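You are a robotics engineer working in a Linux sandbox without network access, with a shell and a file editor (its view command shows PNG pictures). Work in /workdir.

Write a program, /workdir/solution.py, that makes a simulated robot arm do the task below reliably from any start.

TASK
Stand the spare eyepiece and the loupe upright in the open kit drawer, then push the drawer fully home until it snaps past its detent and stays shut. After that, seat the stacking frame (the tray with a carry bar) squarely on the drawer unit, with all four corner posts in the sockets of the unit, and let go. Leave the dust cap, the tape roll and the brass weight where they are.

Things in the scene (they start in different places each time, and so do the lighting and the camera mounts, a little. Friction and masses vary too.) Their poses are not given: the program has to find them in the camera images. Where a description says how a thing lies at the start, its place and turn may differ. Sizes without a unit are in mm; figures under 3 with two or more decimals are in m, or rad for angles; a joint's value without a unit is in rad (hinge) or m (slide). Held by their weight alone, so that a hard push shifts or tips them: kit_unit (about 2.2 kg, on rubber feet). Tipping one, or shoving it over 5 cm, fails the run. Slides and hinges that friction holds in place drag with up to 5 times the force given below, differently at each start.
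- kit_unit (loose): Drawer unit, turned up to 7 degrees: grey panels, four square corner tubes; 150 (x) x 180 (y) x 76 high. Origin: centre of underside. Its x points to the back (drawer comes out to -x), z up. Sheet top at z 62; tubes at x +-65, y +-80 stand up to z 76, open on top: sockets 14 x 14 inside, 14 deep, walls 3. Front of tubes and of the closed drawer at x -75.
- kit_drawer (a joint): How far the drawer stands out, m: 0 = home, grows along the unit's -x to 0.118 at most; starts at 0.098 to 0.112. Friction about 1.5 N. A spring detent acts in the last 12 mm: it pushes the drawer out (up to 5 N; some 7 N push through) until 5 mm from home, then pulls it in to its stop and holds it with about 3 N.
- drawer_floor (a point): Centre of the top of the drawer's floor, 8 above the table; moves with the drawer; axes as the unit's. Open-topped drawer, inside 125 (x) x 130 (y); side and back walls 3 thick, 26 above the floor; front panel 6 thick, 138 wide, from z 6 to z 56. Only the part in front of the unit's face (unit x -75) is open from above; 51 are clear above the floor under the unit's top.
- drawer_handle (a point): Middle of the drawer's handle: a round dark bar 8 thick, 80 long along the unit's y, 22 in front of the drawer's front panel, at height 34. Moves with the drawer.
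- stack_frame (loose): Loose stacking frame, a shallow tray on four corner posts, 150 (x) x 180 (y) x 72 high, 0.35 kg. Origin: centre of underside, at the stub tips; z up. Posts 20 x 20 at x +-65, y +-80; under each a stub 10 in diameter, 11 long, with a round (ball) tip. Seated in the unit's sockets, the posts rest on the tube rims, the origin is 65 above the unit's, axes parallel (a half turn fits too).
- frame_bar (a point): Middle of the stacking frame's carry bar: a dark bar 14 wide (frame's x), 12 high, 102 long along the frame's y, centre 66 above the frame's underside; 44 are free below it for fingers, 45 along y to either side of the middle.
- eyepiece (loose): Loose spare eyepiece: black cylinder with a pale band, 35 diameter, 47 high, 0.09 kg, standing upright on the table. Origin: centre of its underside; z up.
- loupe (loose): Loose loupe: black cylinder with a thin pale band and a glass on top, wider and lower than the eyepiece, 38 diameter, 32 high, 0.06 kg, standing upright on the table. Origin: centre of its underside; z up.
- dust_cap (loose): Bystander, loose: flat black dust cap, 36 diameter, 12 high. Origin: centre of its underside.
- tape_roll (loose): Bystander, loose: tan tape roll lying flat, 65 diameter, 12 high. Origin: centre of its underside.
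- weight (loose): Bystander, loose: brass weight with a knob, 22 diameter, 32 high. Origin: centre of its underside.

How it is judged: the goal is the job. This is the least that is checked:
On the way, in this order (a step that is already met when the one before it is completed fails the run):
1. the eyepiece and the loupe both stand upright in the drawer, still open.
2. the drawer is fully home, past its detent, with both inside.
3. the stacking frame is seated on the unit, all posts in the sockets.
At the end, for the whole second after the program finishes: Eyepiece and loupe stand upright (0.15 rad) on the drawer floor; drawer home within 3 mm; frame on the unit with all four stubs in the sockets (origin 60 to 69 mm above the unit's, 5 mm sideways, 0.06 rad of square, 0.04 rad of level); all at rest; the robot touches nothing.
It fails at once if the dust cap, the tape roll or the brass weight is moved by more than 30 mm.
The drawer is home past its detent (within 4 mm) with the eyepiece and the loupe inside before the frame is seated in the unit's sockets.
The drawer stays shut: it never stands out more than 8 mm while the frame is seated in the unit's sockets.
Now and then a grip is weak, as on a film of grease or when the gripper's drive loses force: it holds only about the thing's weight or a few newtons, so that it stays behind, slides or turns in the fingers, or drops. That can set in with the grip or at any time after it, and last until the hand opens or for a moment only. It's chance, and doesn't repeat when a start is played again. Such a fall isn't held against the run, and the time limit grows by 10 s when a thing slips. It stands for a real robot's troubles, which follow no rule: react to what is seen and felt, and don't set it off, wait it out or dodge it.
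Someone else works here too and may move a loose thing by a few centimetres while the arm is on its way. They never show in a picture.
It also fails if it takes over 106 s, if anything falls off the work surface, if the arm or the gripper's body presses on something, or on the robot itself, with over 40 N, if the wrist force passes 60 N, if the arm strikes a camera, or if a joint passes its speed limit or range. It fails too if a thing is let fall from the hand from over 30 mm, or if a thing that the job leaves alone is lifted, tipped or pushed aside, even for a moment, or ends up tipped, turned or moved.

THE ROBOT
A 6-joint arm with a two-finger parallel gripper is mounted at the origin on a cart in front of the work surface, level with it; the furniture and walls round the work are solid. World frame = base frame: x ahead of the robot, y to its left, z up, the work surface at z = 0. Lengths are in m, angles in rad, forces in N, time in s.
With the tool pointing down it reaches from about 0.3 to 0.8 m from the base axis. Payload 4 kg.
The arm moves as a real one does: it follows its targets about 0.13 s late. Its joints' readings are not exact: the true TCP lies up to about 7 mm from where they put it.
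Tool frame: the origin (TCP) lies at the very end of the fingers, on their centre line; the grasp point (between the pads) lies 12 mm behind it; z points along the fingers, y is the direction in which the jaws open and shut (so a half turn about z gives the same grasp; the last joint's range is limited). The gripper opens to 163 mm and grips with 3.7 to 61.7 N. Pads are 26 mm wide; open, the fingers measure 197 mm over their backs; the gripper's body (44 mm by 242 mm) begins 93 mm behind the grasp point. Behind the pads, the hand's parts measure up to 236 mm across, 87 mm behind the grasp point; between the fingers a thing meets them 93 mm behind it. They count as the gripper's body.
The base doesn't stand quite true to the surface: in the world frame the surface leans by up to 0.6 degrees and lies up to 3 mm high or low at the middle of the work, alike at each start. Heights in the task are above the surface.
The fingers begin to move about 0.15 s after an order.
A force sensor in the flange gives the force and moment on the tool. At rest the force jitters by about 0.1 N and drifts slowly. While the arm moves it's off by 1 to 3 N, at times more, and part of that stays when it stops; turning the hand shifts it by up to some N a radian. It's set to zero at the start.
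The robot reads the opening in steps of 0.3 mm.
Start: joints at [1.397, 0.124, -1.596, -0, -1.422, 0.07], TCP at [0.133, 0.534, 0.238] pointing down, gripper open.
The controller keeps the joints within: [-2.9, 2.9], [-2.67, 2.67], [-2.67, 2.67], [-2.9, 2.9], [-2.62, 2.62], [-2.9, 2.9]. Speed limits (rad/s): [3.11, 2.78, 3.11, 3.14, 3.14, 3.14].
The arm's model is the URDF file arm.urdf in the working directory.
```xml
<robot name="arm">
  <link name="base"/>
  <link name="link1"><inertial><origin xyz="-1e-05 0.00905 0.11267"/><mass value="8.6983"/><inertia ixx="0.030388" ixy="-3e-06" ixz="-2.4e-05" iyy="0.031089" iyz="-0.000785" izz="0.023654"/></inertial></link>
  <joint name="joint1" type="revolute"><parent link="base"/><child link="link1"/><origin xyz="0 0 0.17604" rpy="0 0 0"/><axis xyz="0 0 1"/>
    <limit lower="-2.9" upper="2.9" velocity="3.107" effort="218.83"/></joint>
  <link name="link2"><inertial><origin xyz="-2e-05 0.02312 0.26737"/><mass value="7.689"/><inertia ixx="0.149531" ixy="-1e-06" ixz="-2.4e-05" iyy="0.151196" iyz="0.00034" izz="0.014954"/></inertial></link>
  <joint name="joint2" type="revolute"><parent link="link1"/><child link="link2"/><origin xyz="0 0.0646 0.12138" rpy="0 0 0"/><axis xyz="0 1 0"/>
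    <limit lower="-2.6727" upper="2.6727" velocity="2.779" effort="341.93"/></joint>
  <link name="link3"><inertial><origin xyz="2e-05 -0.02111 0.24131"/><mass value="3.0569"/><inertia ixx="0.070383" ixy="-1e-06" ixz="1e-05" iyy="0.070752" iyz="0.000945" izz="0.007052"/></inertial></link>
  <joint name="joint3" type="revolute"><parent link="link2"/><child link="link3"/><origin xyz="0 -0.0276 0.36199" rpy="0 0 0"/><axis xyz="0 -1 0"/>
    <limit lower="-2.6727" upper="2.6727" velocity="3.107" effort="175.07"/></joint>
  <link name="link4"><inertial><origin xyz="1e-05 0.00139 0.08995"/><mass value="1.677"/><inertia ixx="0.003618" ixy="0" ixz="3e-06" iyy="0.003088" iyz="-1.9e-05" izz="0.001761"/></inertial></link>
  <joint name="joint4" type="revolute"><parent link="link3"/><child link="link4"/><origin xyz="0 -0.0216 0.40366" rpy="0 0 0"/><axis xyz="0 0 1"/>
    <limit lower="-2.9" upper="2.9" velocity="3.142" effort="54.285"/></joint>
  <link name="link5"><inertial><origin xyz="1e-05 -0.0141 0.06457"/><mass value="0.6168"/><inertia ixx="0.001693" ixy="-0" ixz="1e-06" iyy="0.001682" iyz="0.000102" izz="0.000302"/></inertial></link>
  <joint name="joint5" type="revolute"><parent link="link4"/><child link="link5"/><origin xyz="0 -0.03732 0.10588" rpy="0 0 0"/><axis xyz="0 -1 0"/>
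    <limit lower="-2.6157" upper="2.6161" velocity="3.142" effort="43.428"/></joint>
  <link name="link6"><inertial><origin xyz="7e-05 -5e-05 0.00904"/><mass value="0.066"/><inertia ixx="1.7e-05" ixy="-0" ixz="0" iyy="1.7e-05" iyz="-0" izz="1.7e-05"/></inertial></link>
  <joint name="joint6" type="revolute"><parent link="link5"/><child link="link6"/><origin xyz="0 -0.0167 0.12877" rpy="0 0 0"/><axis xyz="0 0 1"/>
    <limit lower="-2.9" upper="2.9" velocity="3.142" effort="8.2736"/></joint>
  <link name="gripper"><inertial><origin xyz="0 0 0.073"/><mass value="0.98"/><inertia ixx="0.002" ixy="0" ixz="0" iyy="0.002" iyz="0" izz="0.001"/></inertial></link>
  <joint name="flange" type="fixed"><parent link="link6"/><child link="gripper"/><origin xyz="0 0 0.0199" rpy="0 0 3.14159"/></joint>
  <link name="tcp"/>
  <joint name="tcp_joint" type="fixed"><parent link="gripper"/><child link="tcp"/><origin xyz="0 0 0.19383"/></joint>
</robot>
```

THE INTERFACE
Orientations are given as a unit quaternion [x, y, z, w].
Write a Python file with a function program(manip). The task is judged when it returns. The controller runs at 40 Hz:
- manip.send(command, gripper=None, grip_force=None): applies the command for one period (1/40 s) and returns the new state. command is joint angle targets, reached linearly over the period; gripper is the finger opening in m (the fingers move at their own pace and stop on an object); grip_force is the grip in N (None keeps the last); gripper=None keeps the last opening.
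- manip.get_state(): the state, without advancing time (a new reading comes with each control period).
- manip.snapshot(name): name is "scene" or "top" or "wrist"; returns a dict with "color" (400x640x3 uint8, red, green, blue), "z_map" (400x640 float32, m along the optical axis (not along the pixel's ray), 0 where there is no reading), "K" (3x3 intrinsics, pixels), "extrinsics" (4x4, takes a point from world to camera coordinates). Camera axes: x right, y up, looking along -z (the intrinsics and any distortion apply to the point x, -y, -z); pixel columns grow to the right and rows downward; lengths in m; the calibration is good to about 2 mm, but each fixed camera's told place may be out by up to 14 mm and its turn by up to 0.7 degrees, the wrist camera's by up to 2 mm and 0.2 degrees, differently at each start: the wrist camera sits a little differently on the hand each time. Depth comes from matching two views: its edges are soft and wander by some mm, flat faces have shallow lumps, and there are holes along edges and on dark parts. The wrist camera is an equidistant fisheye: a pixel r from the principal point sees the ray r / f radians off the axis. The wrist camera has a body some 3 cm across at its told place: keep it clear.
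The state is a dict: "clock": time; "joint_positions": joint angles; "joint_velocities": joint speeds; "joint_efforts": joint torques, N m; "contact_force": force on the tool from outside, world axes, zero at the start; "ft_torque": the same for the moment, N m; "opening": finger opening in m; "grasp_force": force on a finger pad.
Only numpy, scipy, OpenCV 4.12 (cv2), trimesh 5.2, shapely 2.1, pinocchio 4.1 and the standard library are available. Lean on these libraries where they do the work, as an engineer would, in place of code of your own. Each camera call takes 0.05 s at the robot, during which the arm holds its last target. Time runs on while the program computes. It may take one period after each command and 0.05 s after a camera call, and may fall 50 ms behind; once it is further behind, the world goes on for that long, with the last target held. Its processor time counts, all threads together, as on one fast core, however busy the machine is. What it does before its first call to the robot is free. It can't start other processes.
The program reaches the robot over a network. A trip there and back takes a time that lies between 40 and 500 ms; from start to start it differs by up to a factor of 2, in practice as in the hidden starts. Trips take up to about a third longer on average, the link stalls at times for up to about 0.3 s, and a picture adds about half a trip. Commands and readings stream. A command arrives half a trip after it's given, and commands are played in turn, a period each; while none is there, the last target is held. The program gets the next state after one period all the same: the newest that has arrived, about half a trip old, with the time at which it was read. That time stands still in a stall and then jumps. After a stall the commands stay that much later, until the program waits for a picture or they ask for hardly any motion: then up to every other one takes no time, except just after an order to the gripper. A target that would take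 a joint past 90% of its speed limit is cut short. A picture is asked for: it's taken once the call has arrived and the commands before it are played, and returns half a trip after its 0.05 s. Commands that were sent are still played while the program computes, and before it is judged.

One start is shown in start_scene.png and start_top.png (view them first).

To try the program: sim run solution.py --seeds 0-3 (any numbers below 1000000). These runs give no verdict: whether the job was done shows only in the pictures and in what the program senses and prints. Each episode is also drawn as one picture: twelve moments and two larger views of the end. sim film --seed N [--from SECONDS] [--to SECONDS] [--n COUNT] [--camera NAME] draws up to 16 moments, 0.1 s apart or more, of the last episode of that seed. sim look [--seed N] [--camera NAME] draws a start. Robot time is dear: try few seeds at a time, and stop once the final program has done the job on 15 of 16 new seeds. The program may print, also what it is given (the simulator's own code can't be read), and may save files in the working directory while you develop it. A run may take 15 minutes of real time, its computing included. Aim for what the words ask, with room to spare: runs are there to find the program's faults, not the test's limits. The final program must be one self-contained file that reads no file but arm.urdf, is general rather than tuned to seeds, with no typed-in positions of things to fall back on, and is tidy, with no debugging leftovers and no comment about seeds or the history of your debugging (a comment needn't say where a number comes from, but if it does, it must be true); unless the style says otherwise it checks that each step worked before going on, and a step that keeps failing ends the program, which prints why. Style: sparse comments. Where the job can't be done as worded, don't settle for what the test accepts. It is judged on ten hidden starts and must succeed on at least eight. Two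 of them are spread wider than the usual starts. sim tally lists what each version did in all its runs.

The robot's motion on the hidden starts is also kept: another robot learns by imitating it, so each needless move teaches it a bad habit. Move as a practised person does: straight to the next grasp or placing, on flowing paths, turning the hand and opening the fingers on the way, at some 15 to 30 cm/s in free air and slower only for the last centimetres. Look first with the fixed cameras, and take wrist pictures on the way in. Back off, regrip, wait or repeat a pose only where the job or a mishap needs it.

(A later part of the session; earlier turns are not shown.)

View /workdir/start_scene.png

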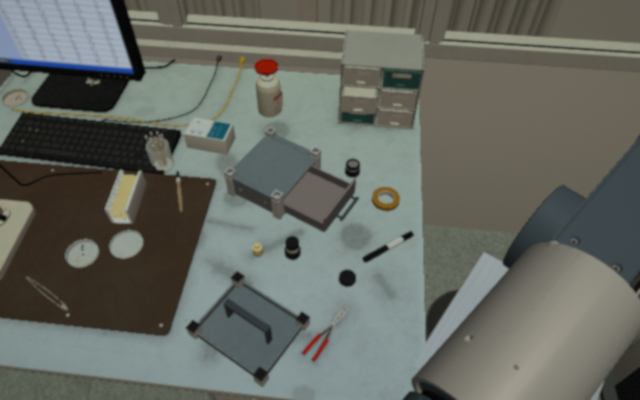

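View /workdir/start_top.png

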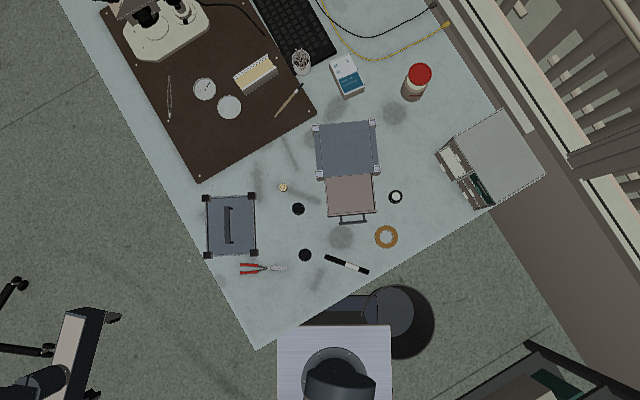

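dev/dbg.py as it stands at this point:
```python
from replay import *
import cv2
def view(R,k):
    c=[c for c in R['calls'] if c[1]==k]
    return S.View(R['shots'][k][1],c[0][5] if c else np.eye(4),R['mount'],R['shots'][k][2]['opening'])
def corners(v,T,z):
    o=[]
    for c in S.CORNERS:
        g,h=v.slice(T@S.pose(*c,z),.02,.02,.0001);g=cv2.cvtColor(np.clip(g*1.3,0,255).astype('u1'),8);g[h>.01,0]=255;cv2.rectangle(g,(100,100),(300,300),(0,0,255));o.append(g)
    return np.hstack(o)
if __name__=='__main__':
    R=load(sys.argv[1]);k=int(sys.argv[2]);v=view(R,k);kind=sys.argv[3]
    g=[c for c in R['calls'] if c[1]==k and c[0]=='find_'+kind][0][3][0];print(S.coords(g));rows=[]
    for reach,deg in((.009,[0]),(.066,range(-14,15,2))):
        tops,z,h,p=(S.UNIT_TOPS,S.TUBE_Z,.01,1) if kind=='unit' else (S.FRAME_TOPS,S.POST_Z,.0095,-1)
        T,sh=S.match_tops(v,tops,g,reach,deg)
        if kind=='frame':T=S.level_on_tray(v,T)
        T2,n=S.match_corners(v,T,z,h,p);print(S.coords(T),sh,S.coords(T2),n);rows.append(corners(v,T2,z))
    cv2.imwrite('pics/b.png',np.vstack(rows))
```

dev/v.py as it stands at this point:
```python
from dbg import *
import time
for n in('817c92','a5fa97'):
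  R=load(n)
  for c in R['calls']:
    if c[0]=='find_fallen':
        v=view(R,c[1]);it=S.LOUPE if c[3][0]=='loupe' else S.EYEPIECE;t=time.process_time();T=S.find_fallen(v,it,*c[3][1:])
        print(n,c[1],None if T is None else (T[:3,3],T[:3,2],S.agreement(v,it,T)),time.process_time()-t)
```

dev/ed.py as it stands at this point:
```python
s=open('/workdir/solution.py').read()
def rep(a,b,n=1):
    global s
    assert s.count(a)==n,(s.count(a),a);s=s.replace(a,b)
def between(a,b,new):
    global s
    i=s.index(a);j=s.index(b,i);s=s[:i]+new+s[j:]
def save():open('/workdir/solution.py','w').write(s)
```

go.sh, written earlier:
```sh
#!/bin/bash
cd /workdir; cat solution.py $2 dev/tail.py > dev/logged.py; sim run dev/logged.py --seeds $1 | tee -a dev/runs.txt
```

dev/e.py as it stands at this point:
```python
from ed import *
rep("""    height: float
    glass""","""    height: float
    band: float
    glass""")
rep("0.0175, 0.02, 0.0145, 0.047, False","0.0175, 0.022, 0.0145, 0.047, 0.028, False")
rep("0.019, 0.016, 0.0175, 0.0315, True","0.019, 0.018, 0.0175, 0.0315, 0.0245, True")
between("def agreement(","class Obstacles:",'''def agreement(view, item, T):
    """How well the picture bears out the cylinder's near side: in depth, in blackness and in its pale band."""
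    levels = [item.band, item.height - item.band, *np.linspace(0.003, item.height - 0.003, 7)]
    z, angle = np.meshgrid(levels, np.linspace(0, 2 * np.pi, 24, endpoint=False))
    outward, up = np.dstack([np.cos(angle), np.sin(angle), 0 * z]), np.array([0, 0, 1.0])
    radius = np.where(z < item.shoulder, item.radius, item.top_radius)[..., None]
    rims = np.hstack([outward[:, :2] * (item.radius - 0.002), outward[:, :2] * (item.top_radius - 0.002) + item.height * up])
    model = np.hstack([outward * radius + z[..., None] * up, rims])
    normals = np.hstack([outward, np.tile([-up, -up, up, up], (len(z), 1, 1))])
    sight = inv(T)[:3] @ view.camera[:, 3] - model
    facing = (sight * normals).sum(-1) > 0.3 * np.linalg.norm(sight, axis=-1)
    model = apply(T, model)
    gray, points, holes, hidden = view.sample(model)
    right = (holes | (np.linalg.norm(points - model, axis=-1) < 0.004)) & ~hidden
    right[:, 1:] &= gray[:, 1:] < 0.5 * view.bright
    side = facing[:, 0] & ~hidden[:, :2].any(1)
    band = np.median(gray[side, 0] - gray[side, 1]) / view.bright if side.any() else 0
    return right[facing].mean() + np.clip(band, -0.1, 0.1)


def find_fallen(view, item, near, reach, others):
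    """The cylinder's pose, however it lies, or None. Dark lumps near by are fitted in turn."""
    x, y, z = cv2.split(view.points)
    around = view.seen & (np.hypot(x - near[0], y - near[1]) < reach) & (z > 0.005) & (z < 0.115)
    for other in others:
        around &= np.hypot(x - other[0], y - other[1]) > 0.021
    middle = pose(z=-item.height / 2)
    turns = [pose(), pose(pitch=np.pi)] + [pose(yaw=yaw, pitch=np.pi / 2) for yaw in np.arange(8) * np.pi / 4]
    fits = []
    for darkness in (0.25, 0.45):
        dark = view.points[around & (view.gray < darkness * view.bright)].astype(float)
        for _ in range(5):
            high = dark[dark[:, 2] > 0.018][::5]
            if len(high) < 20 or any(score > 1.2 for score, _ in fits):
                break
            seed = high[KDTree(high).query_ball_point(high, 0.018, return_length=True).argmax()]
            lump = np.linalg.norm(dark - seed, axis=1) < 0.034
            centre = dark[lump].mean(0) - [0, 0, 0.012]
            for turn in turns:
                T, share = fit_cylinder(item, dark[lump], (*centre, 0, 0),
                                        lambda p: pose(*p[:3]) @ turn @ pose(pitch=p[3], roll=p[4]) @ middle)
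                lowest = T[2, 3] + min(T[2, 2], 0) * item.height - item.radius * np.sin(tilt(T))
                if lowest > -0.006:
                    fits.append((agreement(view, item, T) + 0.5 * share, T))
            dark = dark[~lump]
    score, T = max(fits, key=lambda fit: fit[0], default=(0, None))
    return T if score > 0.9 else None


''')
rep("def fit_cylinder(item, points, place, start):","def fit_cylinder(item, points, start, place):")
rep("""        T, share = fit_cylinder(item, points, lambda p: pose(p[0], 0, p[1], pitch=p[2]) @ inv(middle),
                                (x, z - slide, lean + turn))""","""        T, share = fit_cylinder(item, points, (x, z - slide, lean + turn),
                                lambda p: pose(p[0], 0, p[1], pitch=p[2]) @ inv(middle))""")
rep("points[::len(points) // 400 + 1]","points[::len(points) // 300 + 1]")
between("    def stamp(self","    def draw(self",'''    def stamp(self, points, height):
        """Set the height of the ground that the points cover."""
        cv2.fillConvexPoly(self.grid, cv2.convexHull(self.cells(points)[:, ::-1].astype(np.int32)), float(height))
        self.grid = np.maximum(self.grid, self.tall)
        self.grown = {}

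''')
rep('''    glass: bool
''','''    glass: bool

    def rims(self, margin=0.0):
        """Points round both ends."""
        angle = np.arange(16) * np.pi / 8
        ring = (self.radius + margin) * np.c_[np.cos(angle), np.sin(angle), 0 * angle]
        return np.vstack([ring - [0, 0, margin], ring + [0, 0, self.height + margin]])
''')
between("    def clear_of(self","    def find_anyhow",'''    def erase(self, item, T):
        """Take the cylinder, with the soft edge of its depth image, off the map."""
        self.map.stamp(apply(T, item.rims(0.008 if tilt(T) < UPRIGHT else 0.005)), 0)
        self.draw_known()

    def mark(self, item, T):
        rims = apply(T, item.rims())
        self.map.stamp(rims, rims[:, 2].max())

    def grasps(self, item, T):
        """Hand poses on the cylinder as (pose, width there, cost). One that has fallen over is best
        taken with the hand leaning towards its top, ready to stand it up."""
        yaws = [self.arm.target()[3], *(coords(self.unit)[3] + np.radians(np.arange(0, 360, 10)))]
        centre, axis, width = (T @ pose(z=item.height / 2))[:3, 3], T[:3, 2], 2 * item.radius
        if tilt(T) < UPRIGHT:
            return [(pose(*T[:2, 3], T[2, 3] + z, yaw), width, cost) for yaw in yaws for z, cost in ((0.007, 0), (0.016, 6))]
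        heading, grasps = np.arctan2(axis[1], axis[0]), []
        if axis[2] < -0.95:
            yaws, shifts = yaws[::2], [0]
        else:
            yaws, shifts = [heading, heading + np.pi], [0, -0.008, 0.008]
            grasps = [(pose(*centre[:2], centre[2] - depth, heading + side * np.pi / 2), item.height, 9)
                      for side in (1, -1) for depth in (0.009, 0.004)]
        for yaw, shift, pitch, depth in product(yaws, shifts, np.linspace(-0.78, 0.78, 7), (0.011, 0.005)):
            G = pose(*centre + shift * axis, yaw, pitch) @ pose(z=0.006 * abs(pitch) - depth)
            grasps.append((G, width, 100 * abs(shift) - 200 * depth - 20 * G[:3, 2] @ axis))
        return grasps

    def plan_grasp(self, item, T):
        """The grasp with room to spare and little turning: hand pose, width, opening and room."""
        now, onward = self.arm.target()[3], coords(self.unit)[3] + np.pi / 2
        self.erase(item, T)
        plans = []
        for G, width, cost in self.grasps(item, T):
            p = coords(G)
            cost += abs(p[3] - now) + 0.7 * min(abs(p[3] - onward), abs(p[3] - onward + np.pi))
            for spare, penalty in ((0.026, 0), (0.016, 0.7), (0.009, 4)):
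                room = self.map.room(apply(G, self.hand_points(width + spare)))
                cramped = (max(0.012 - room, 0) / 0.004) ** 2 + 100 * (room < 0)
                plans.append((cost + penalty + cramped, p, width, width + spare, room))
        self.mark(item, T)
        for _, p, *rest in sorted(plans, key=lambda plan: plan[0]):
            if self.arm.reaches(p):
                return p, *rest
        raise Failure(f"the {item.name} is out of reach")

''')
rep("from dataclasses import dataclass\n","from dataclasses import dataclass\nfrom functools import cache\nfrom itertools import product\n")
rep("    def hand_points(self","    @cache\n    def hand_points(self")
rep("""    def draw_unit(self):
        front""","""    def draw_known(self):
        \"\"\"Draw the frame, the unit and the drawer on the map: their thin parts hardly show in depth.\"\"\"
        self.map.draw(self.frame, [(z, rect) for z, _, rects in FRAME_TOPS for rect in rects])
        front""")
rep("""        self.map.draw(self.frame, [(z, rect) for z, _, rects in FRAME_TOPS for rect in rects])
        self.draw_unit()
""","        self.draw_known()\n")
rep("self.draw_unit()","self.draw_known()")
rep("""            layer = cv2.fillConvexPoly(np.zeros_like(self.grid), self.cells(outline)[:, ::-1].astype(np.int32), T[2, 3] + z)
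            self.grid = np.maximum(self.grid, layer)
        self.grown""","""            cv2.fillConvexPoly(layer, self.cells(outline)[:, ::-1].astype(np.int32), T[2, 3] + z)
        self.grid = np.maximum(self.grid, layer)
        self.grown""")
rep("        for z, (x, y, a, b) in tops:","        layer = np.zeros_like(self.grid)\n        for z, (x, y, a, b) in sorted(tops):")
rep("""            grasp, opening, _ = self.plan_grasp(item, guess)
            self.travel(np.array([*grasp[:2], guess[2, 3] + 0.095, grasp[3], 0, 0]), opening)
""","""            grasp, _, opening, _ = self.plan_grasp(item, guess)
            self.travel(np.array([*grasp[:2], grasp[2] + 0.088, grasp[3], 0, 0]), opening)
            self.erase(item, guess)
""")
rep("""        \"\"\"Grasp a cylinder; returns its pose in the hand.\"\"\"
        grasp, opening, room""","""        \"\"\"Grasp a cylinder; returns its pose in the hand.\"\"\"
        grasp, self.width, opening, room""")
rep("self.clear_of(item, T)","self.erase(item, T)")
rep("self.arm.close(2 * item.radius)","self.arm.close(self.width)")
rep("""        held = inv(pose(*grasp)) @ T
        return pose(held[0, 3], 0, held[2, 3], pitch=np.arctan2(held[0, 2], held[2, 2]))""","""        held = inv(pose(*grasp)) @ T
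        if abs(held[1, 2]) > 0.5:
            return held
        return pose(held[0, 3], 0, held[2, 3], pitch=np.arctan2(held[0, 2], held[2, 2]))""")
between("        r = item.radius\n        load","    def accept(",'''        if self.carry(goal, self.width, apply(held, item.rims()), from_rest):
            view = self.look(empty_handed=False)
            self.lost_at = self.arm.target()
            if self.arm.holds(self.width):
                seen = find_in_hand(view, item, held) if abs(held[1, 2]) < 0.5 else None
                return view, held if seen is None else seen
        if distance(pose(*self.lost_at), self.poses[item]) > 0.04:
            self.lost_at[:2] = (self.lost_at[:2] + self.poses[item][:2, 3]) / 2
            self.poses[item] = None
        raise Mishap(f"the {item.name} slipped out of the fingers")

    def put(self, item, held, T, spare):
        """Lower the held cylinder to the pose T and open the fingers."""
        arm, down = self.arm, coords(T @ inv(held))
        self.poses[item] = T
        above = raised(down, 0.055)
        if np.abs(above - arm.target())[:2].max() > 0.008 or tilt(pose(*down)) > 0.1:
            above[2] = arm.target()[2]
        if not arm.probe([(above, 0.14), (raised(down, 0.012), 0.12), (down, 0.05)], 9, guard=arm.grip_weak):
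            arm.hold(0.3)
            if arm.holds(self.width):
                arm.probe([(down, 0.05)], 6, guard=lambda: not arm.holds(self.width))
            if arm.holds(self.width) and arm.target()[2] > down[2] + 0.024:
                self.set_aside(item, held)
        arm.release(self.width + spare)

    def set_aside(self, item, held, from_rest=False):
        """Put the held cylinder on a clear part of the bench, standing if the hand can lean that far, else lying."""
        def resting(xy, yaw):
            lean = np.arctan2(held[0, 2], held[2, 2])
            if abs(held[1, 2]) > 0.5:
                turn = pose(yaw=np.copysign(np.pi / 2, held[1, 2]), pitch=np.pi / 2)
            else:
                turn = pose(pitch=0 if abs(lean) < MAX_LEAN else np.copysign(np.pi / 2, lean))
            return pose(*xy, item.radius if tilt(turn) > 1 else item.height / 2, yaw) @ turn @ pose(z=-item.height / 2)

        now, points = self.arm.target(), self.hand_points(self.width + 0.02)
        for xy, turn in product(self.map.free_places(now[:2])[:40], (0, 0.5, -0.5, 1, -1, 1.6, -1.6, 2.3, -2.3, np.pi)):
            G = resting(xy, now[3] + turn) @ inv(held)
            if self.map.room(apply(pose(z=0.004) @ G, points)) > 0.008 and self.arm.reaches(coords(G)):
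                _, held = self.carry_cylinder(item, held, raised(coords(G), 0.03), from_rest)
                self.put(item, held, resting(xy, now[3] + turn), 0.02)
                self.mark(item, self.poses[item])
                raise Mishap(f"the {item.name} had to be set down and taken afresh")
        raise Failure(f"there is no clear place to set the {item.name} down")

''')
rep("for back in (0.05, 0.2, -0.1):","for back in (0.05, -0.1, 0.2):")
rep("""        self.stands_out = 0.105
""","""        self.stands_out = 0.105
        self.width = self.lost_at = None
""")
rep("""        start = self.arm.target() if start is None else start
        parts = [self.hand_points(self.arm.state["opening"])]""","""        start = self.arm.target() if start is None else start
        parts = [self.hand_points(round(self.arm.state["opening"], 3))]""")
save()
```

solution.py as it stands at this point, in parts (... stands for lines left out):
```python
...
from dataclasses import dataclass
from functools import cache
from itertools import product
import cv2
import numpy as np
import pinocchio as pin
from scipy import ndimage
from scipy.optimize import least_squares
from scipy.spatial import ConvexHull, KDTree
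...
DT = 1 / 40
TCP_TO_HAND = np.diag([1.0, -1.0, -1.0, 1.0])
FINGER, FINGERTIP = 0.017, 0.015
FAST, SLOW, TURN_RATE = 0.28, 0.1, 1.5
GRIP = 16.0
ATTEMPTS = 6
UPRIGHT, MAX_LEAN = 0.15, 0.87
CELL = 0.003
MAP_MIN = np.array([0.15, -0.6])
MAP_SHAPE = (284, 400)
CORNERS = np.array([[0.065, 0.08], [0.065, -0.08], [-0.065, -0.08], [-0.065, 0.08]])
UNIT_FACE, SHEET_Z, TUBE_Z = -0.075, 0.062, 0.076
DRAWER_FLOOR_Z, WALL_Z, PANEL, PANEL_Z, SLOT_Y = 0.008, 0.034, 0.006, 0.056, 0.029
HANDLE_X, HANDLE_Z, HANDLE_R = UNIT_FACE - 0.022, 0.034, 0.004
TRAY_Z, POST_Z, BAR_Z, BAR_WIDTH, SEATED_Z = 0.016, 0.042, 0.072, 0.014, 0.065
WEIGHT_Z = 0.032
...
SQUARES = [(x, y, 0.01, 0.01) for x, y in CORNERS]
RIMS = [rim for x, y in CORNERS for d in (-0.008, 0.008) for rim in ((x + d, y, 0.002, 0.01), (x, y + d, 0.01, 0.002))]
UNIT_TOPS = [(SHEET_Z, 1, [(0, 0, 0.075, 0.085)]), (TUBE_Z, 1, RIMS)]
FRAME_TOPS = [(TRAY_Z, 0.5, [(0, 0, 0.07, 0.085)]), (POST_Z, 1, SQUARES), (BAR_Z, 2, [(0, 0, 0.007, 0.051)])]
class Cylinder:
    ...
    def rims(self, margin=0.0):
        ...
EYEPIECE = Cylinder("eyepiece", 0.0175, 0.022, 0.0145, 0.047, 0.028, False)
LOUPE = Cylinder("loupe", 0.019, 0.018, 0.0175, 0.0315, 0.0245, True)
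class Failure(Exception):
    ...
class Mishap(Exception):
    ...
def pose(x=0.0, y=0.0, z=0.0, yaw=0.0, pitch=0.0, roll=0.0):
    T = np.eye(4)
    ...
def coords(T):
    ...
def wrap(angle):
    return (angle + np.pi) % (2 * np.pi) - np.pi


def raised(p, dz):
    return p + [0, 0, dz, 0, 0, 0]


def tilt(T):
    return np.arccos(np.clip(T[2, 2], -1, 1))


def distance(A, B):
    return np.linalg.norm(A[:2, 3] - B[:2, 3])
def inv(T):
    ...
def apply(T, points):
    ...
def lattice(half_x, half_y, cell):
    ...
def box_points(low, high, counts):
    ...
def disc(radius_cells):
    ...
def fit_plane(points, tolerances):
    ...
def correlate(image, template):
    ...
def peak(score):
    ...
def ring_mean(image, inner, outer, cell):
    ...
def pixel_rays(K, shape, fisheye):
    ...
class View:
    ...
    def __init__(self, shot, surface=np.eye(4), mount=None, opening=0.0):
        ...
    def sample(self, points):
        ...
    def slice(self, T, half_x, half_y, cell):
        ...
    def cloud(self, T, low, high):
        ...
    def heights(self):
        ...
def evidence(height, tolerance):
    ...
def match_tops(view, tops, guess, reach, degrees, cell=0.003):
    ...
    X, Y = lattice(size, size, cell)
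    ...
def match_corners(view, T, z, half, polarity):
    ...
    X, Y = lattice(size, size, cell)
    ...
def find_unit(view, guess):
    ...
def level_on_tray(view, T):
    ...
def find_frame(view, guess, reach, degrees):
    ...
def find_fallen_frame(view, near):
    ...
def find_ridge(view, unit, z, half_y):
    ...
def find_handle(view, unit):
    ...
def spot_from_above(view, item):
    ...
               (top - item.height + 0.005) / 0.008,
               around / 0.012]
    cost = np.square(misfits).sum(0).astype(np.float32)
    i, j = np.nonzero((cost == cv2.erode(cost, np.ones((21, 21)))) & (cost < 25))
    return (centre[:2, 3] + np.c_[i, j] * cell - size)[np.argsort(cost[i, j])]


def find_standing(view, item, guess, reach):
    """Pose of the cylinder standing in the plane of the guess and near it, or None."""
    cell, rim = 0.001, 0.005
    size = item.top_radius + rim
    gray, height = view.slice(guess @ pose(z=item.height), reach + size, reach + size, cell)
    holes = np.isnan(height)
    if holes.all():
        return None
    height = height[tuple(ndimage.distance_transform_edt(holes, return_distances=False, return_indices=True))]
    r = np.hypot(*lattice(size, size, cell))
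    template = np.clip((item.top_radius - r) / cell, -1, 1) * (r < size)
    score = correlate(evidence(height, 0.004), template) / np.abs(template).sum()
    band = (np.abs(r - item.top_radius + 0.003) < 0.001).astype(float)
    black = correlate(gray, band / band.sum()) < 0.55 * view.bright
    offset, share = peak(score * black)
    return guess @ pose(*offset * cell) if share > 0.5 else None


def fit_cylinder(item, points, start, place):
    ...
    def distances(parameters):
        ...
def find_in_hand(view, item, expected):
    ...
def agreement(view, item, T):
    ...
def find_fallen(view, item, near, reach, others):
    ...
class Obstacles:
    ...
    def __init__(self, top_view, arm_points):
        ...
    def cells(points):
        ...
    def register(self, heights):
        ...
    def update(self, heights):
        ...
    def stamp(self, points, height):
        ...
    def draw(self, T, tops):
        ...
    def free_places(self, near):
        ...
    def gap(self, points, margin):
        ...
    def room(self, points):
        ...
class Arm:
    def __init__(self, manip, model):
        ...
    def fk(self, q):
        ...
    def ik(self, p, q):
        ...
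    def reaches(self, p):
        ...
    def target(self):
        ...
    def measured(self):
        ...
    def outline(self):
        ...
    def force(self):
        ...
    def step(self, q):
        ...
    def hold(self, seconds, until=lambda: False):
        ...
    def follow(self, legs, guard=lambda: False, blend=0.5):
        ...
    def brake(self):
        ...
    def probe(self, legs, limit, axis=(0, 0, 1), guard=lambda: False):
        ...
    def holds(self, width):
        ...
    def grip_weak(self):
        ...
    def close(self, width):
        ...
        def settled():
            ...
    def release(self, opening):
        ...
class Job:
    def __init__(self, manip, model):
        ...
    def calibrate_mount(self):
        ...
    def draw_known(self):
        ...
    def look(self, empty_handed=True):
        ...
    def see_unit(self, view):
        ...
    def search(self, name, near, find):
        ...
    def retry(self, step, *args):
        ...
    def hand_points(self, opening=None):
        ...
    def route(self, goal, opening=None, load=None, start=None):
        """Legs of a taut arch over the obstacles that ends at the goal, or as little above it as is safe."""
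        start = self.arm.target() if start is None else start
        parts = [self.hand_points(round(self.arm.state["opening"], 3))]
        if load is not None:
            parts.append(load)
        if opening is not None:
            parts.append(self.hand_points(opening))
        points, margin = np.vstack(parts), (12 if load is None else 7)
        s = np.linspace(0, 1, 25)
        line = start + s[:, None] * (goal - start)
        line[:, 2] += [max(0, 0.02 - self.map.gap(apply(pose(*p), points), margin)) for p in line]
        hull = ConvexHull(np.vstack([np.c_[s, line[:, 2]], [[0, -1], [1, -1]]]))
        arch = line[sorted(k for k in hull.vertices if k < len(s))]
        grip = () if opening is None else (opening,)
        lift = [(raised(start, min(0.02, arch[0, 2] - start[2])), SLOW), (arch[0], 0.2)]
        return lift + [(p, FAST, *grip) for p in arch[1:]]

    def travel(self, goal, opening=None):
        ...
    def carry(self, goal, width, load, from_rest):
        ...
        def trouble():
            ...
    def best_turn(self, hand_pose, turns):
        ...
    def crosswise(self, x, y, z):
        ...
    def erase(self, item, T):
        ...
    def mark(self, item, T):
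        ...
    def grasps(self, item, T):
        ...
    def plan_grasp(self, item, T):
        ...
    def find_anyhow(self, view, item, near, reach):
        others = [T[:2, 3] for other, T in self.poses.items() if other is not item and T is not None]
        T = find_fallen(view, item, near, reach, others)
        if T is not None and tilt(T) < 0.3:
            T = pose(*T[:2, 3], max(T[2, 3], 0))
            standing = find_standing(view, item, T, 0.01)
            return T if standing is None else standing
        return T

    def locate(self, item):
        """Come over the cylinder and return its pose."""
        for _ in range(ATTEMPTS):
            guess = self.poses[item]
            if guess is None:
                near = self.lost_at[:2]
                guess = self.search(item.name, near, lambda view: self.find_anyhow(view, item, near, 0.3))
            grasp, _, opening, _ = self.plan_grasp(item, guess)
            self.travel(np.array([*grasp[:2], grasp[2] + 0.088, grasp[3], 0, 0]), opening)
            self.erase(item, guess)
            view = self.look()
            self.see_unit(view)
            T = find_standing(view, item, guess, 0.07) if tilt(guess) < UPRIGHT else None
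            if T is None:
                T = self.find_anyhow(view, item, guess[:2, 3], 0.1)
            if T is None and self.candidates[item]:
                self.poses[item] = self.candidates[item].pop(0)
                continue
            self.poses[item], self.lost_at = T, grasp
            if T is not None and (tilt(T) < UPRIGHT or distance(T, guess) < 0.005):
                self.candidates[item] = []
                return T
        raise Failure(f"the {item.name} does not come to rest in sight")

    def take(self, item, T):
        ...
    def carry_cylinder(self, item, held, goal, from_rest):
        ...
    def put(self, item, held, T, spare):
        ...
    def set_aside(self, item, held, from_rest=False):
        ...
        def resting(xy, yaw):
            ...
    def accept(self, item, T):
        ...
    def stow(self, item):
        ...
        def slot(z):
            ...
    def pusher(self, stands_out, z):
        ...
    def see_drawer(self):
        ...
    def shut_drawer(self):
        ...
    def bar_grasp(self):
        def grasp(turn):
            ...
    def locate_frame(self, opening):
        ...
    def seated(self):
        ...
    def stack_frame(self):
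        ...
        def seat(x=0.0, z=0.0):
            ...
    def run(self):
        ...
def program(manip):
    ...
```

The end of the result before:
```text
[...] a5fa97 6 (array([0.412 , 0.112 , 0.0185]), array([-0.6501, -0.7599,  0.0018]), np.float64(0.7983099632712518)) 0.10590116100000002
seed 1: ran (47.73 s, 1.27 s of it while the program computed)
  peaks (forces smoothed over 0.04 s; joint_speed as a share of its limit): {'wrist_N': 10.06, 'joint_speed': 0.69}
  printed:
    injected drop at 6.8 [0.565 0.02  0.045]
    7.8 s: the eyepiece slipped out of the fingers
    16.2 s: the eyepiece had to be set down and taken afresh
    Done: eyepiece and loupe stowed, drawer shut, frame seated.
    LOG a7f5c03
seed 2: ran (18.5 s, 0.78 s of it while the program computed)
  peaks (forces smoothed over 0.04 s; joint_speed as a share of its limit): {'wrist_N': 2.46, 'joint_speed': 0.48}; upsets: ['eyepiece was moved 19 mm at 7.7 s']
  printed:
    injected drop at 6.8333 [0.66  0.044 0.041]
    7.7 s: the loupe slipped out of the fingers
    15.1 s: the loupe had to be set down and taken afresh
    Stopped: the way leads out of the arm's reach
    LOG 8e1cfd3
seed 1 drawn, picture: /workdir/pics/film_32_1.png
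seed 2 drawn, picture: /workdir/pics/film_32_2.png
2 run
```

```bash
cd /workdir; python3 dev/rep.py a7f5c03 | head -22; cp pics/a.png pics/c.png; python3 dev/rep.py 8e1cfd3; cat > dev/v.py <<'E'
from dbg import *
def m(v,it,T):
    g,h=v.slice(T@S.pose(z=it.height),.024,.024,.0005);holes=np.isnan(h)
    h=h[tuple(S.ndimage.distance_transform_edt(holes,return_distances=False,return_indices=True))]
    return round(np.sqrt((np.abs(h)<.004).sum()/np.pi)*.5,1),round(float(np.median(g[40:57,40:57])/v.bright),2)
for n in('7f6474','673bef5','882e0a3','75d3b45','6e3469a','683decd','8701b78'):
  R=load(n);print(n,[(c[3][0][0],*map(float,m(view(R,c[1]),S.LOUPE if c[3][0]=='loupe' else S.EYEPIECE,c[4]))) for c in R['calls'] if c[0]=='find_standing' and c[4] is not None])
R=load('817c92')
for k,p in((4,(.5503,-.0244)),(6,(.5487,-.0199))):print(m(view(R,k),S.EYEPIECE,S.pose(*p)))
E
python3 dev/v.py
```

View /workdir/pics/c.png

View /workdir/pics/a.png

```text
mount [ 0.0686 -0.0182  0.174 ]
2 4.1 find_unit  None
2 4.1 find_standing eyepiece [ 0.5689  0.0265  0.     -0.     -0.      0.    ]
4 8.8 find_fallen eyepiece [ 0.5545 -0.0887  0.0165  2.3562  1.5274  0.5111]
5 10.2 find_unit  None
5 10.2 find_fallen eyepiece [ 0.555  -0.0882  0.0162  1.5708  1.5124 -0.2717]
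6 14.9 find_in_hand eyepiece [-0.0184  0.     -0.0205  0.      0.7724  0.    ]
7 18.0 find_unit  None
7 18.0 find_standing eyepiece [ 0.5461 -0.0408  0.      2.343  -0.      0.    ]
8 21.5 find_in_hand eyepiece [-0.0008  0.     -0.0079  0.      0.0204  0.    ]
8 21.5 find_unit  [ 0.6651 -0.1554  0.      0.1019 -0.      0.    ]
8 21.5 find_ridge  -0.17251278460025787
9 23.3 find_standing eyepiece [ 0.5393 -0.1374  0.008   1.6727 -0.      0.    ]
10 25.6 find_unit  None
10 25.6 find_standing loupe [ 0.3861 -0.1939  0.      0.     -0.      0.    ]
11 29.2 find_in_hand loupe [-0.0024  0.     -0.0089  0.     -0.0047 -0.    ]
11 29.2 find_unit  [ 0.6649 -0.1557  0.      0.1045 -0.      0.    ]
11 29.2 find_ridge  -0.17240465432405472
12 31.0 find_standing loupe [ 0.5449 -0.1958  0.008   1.6753 -0.      0.    ]
13 32.8 find_unit  [ 0.6649 -0.1557  0.      0.1045 -0.      0.    ]
13 32.8 find_ridge  -0.1989275962114334
13 32.8 find_handle  -0.19896344305872918
mount [ 0.0686 -0.0171  0.174 ]
2 4.2 find_unit  None
2 4.2 find_standing loupe [ 0.6638  0.0502  0.     -0.     -0.      0.    ]
3 8.9 find_fallen loupe [ 0.5664 -0.0628  0.0181 -3.1416  1.5418  0.1601]
4 10.2 find_unit  None
4 10.2 find_fallen loupe [ 0.5685 -0.0632  0.0185  2.3562  1.5663 -0.58  ]
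path dev when z<.05: max 4.0; overall 4.6
7f6474 [('l', 16.9, 1.15), ('l', 17.2, 0.96), ('e', 13.8, 0.16), ('e', 14.1, 0.21), ('l', 16.7, 0.94), ('e', 14.5, 0.16)]
673bef5 [('e', 13.6, 0.2), ('e', 14.2, 0.18), ('l', 16.4, 1.17), ('l', 16.7, 1.03), ('e', 14.3, 0.26), ('l', 16.8, 0.72)]
882e0a3 [('e', 13.6, 0.16), ('e', 14.4, 0.17), ('l', 16.3, 1.18), ('l', 16.9, 1.12), ('e', 13.7, 0.16), ('l', 16.7, 0.74)]
75d3b45 [('l', 16.9, 1.09), ('l', 17.0, 1.0), ('e', 14.0, 0.16), ('e', 14.2, 0.2), ('l', 16.9, 0.97), ('e', 14.1, 0.16)]
6e3469a [('l', 16.8, 1.17), ('l', 16.7, 1.18), ('l', 16.9, 1.0), ('e', 13.8, 0.17), ('e', 14.2, 0.2), ('l', 17.3, 1.0), ('e', 14.6, 0.17)]
683decd [('e', 13.9, 0.28), ('e', 14.3, 0.2), ('l', 16.3, 1.18), ('l', 17.0, 1.09), ('e', 14.2, 0.22), ('l', 16.8, 0.72)]
8701b78 [('e', 14.3, 0.17), ('e', 14.1, 0.17), ('l', 16.6, 1.18), ('l', 16.9, 1.13), ('e', 14.4, 0.17), ('l', 17.0, 0.72)]
(np.float64(16.4), 0.33)
(np.float64(16.2), 0.31)
```

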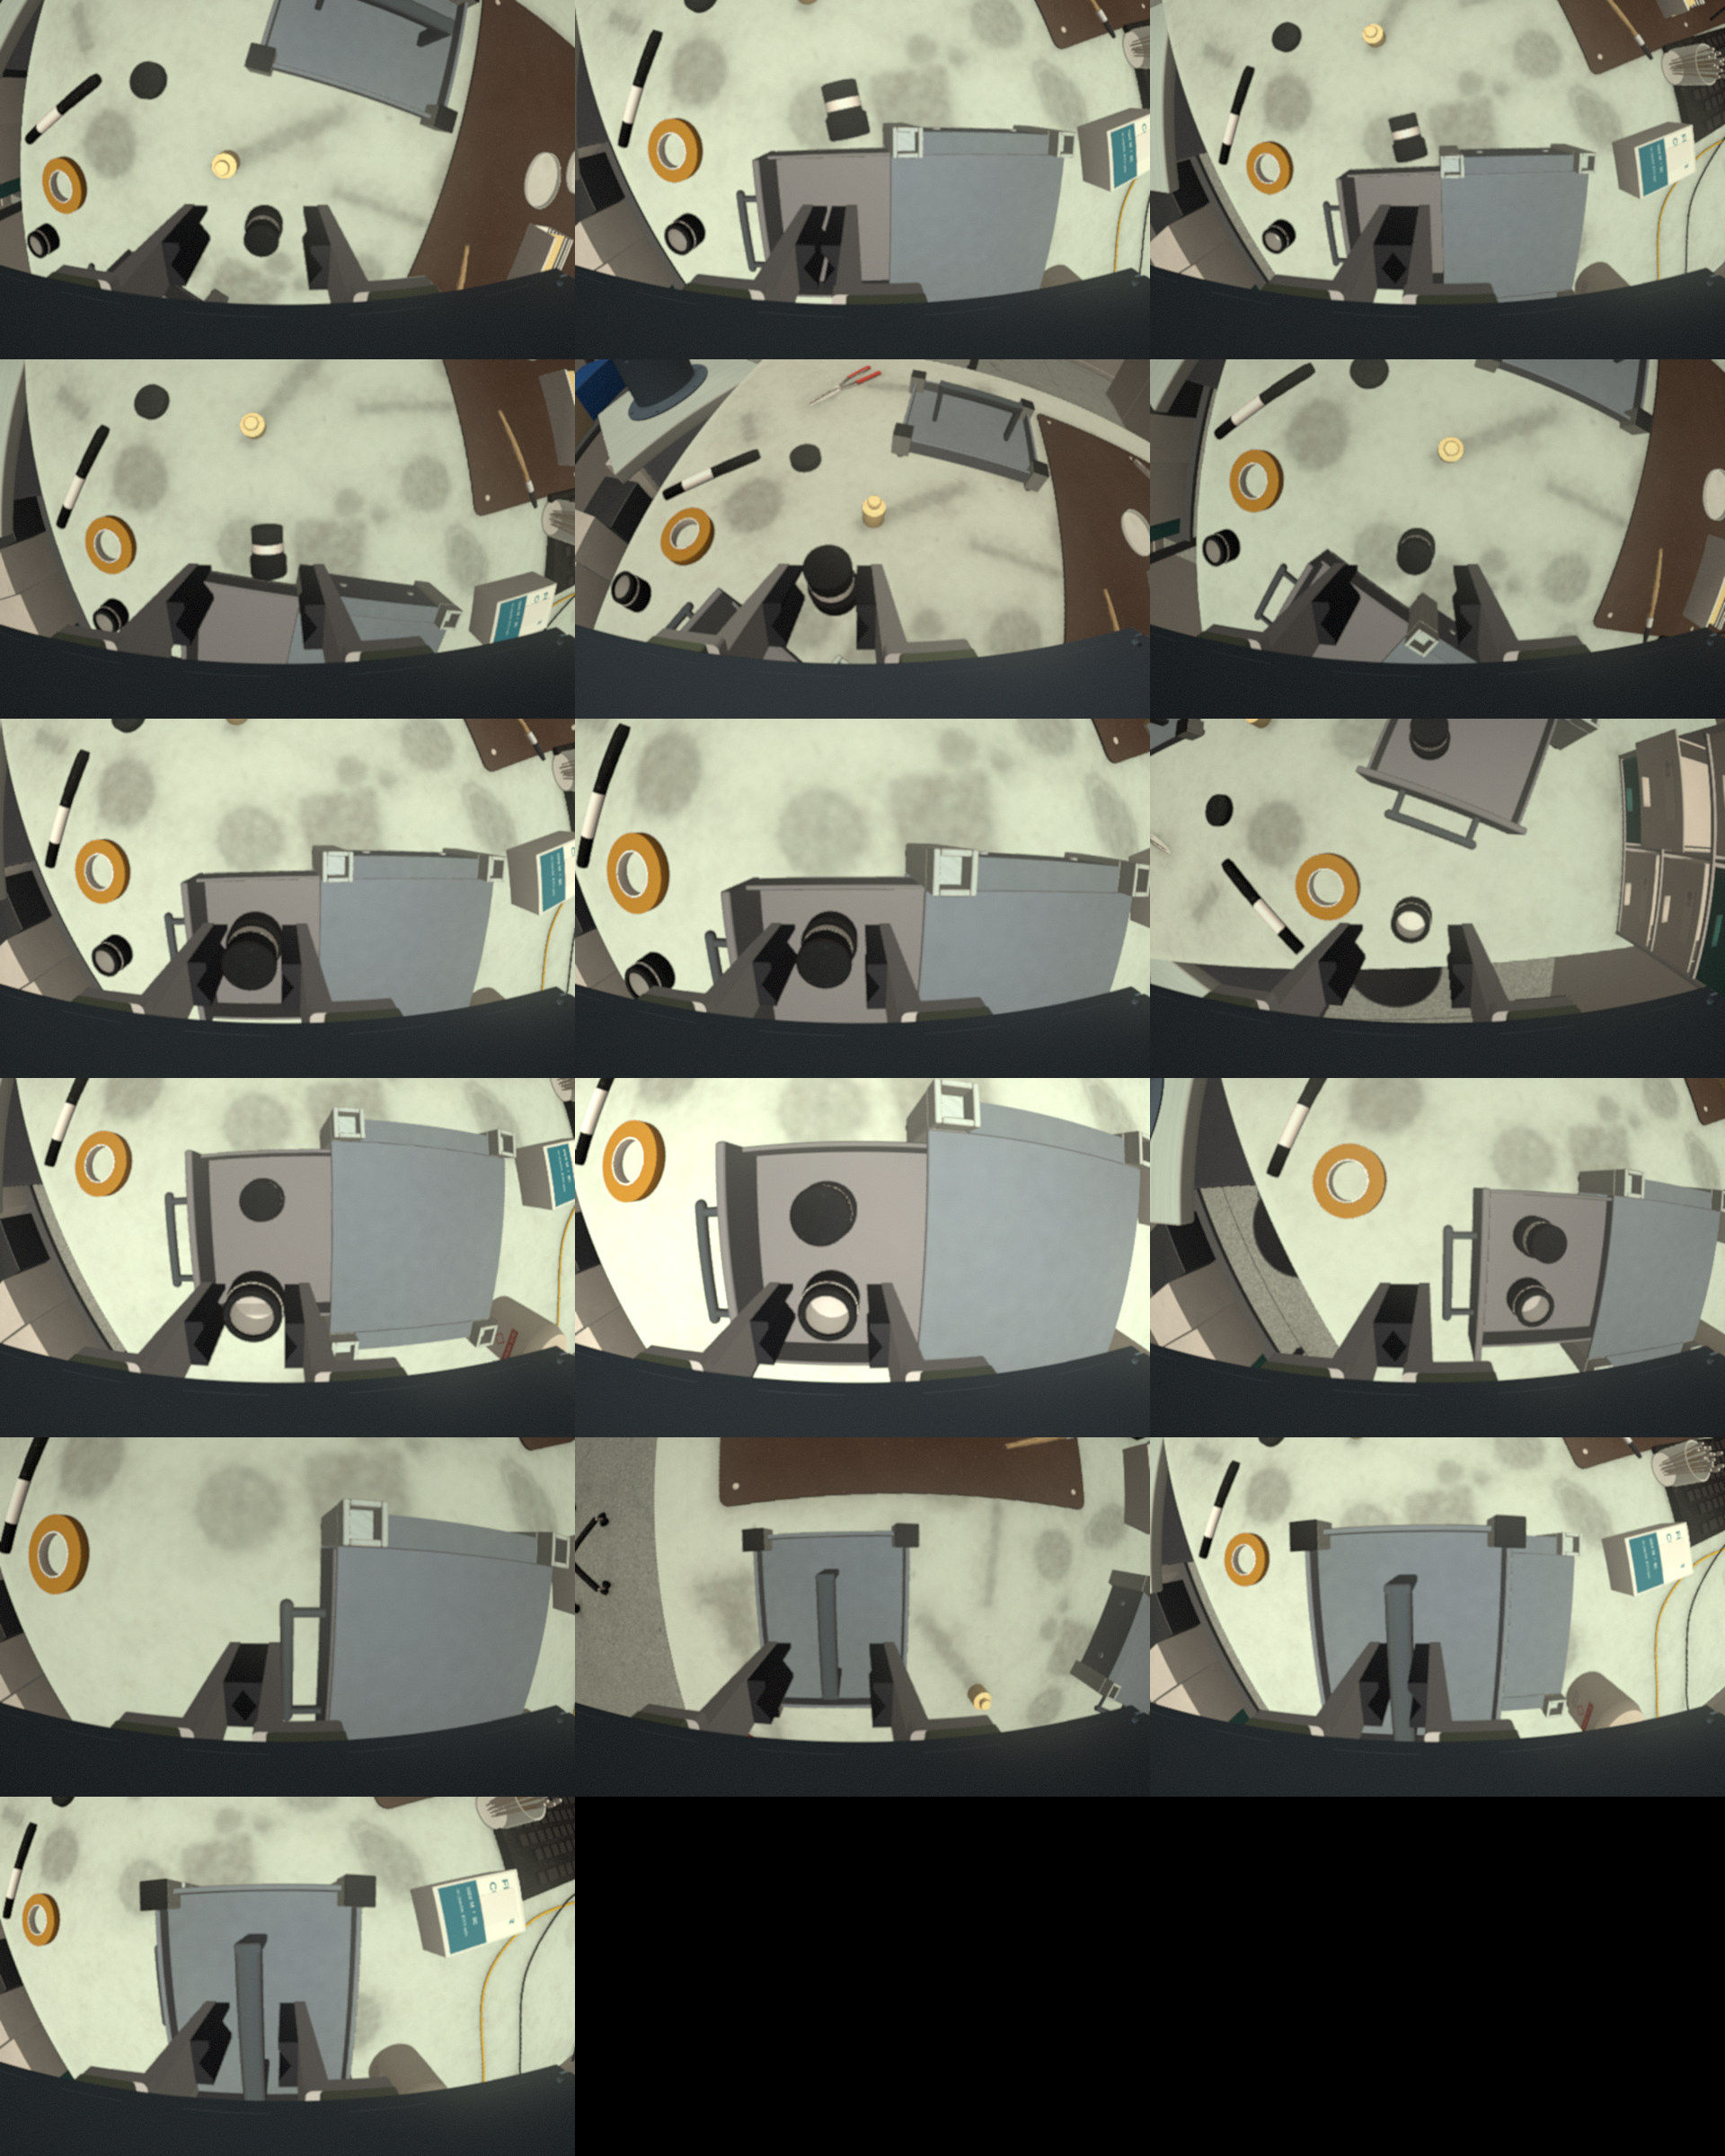

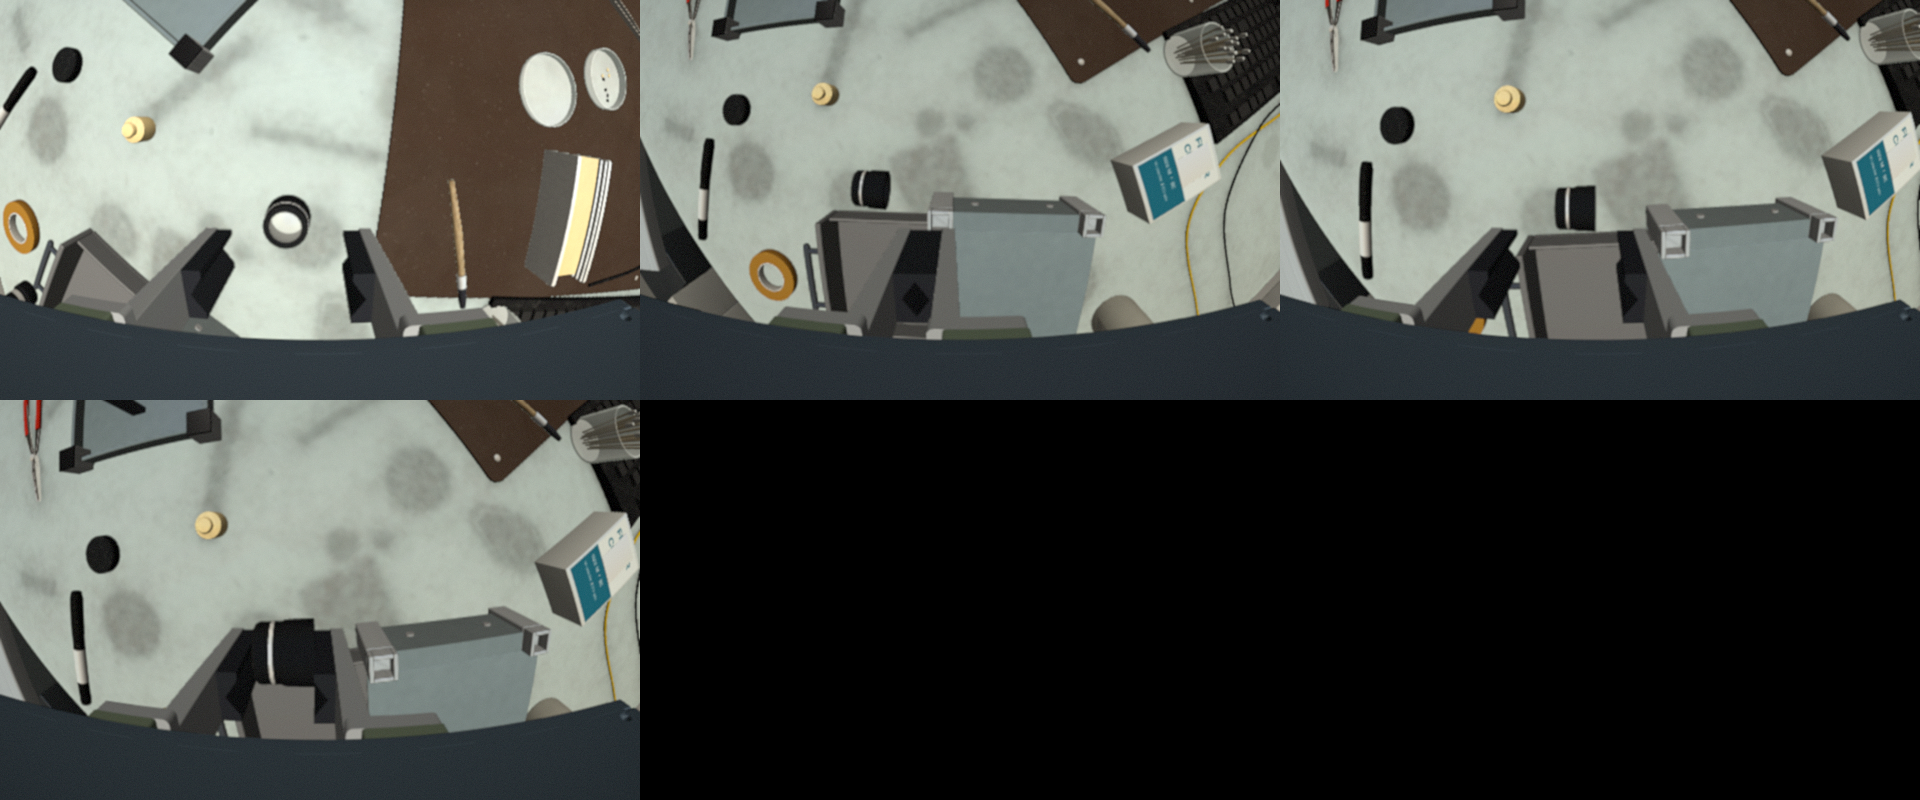

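```bash
cd /workdir; cat > dev/e.py <<'E'
from ed import *
between("def find_standing(","def fit_cylinder(",'''def fill_holes(height):
    nearest = ndimage.distance_transform_edt(np.isnan(height), return_distances=False, return_indices=True)
    return height[tuple(nearest)]


def top_is_up(view, item, T):
    """Whether the upper end of a cylinder standing at T is its top: the loupe's glass, the eyepiece's narrow end."""
    cell, size = 0.0005, 0.02
    gray, height = view.slice(T @ pose(z=item.height), size, size, cell)
    r = np.hypot(*lattice(size, size, cell))
    if item.glass:
        return np.median(gray[r < 0.006]) > 0.45 * view.bright
    area = np.sum((np.abs(fill_holes(height)) < 0.004) & (r < size)) * cell ** 2
    return np.sqrt(area / np.pi) < item.top_radius + 0.001


def find_standing(view, item, guess, reach):
    """Pose of the cylinder standing upright in the plane of the guess and near it, or None."""
    cell, size = 0.001, item.top_radius + 0.005
    gray, height = view.slice(guess @ pose(z=item.height), reach + size, reach + size, cell)
    r = np.hypot(*lattice(size, size, cell))
    template = np.clip((item.top_radius - r) / cell, -1, 1) * (r < size)
    score = correlate(evidence(fill_holes(height), 0.004), template) / np.abs(template).sum()
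    ring = (np.abs(r - item.top_radius + 0.003) < 0.001).astype(float)
    black = correlate(gray, ring / ring.sum()) < 0.6 * view.bright
    offset, share = peak(score * black)
    T = guess @ pose(*offset * cell)
    return T if share > 0.5 and top_is_up(view, item, T) else None


''')
between("        if T is not None and tilt(T) < 0.3:","    def locate(",'''        if T is None or abs(T[2, 2]) < 0.95:
            return T
        x, y, z = (T @ pose(z=item.height / 2))[:3, 3]
        T = pose(x, y, max(z - item.height / 2, 0))
        return T if top_is_up(view, item, T) else T @ pose(z=item.height, pitch=np.pi)

''')
rep("""            if self.arm.reaches(p):
                return p, *rest""","""            if self.arm.reaches(p) and self.arm.reaches(hover(p)):
                return p, *rest""")
rep("np.array([*grasp[:2], grasp[2] + 0.088, grasp[3], 0, 0])","hover(grasp)")
rep("def tilt(T)",'''def hover(p):
    """Level hand pose from which to look at a grasp."""
    return np.array([*p[:2], p[2] + 0.088, p[3], 0, 0])


def tilt(T)''')
rep("> 0.042)","> 0.05)")
rep("self.map.gap(apply(pose(*p), points), margin)) for p in line]","self.map.gap(apply(pose(*p), points), margin)) for p in line]")
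save()
E
python3 dev/e.py
(cat dev/drop.py; echo '_DROPS={1:0.075}' ) > dev/h1.py; (cat dev/drop.py; echo '_DROPS={3:0.04}' ) > dev/h2.py;(cat dev/drop.py; echo '_DROPS={3:0.22}' ) > dev/h3.py
dev/go.sh 7-8 dev/h1.py | grep -v drawn; dev/go.sh 9 dev/h2.py| grep -v drawn; dev/go.sh 10-11 dev/h3.py
```

```text
seed 7: ran (38.73 s, 2.87 s of it while the program computed)
  peaks (forces smoothed over 0.04 s; joint_speed as a share of its limit): {'wrist_N': 10.82, 'joint_speed': 0.42}
  printed:
    injected drop at 6.725 [ 0.537 -0.007  0.08 ]
    7.4 s: the eyepiece slipped out of the fingers
    Done: eyepiece and loupe stowed, drawer shut, frame seated.
    LOG 106aff2
seed 8: ran (59.77 s, 2.9 s of it while the program computed)
  peaks (forces smoothed over 0.04 s; joint_speed as a share of its limit): {'wrist_N': 9.86, 'joint_speed': 0.81}; upsets: ['eyepiece was moved 16 mm at 3.3 s']
  printed:
    injected drop at 7.1083 [0.525 0.031 0.09 ]
    7.9 s: the eyepiece slipped out of the fingers
    20.3 s: the eyepiece had to be set down and taken afresh
    27.8 s: the eyepiece had to be set down and taken afresh
    Done: eyepiece and loupe stowed, drawer shut, frame seated.
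    LOG 2feccc1
2 run
seed 9: ran (39.38 s, 0.97 s of it while the program computed)
  peaks (forces smoothed over 0.04 s; joint_speed as a share of its limit): {'wrist_N': 8.8, 'joint_speed': 0.37}; upsets: ['eyepiece was moved 22 mm at 10.4 s']
  printed:
    injected drop at 27.2917 [0.445 0.235 0.146]
    28.2 s: the frame slipped out of the fingers
    Done: eyepiece and loupe stowed, drawer shut, frame seated.
    LOG 6b8bd13
1 run
seed 10: ran (33.27 s, 0.6 s of it while the program computed)
  peaks (forces smoothed over 0.04 s; joint_speed as a share of its limit): {'wrist_N': 8.49, 'joint_speed': 0.34}
  printed:
    13.0 s: the grip is weak, gripping again
    Done: eyepiece and loupe stowed, drawer shut, frame seated.
    LOG 9c1d02a
seed 11: ran (32.74 s, 1.08 s of it while the program computed)
  peaks (forces smoothed over 0.04 s; joint_speed as a share of its limit): {'wrist_N': 22.48, 'joint_speed': 0.28}
  printed:
    injected drop at 29.075 [ 0.559 -0.023  0.146]
    29.8 s: the frame slipped out of the fingers
    Stopped: a place is out of the arm's reach
    LOG 9f3850c
seed 10 drawn, picture: /workdir/pics/film_37_10.png
seed 11 drawn, picture: /workdir/pics/film_37_11.png
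2 run
```

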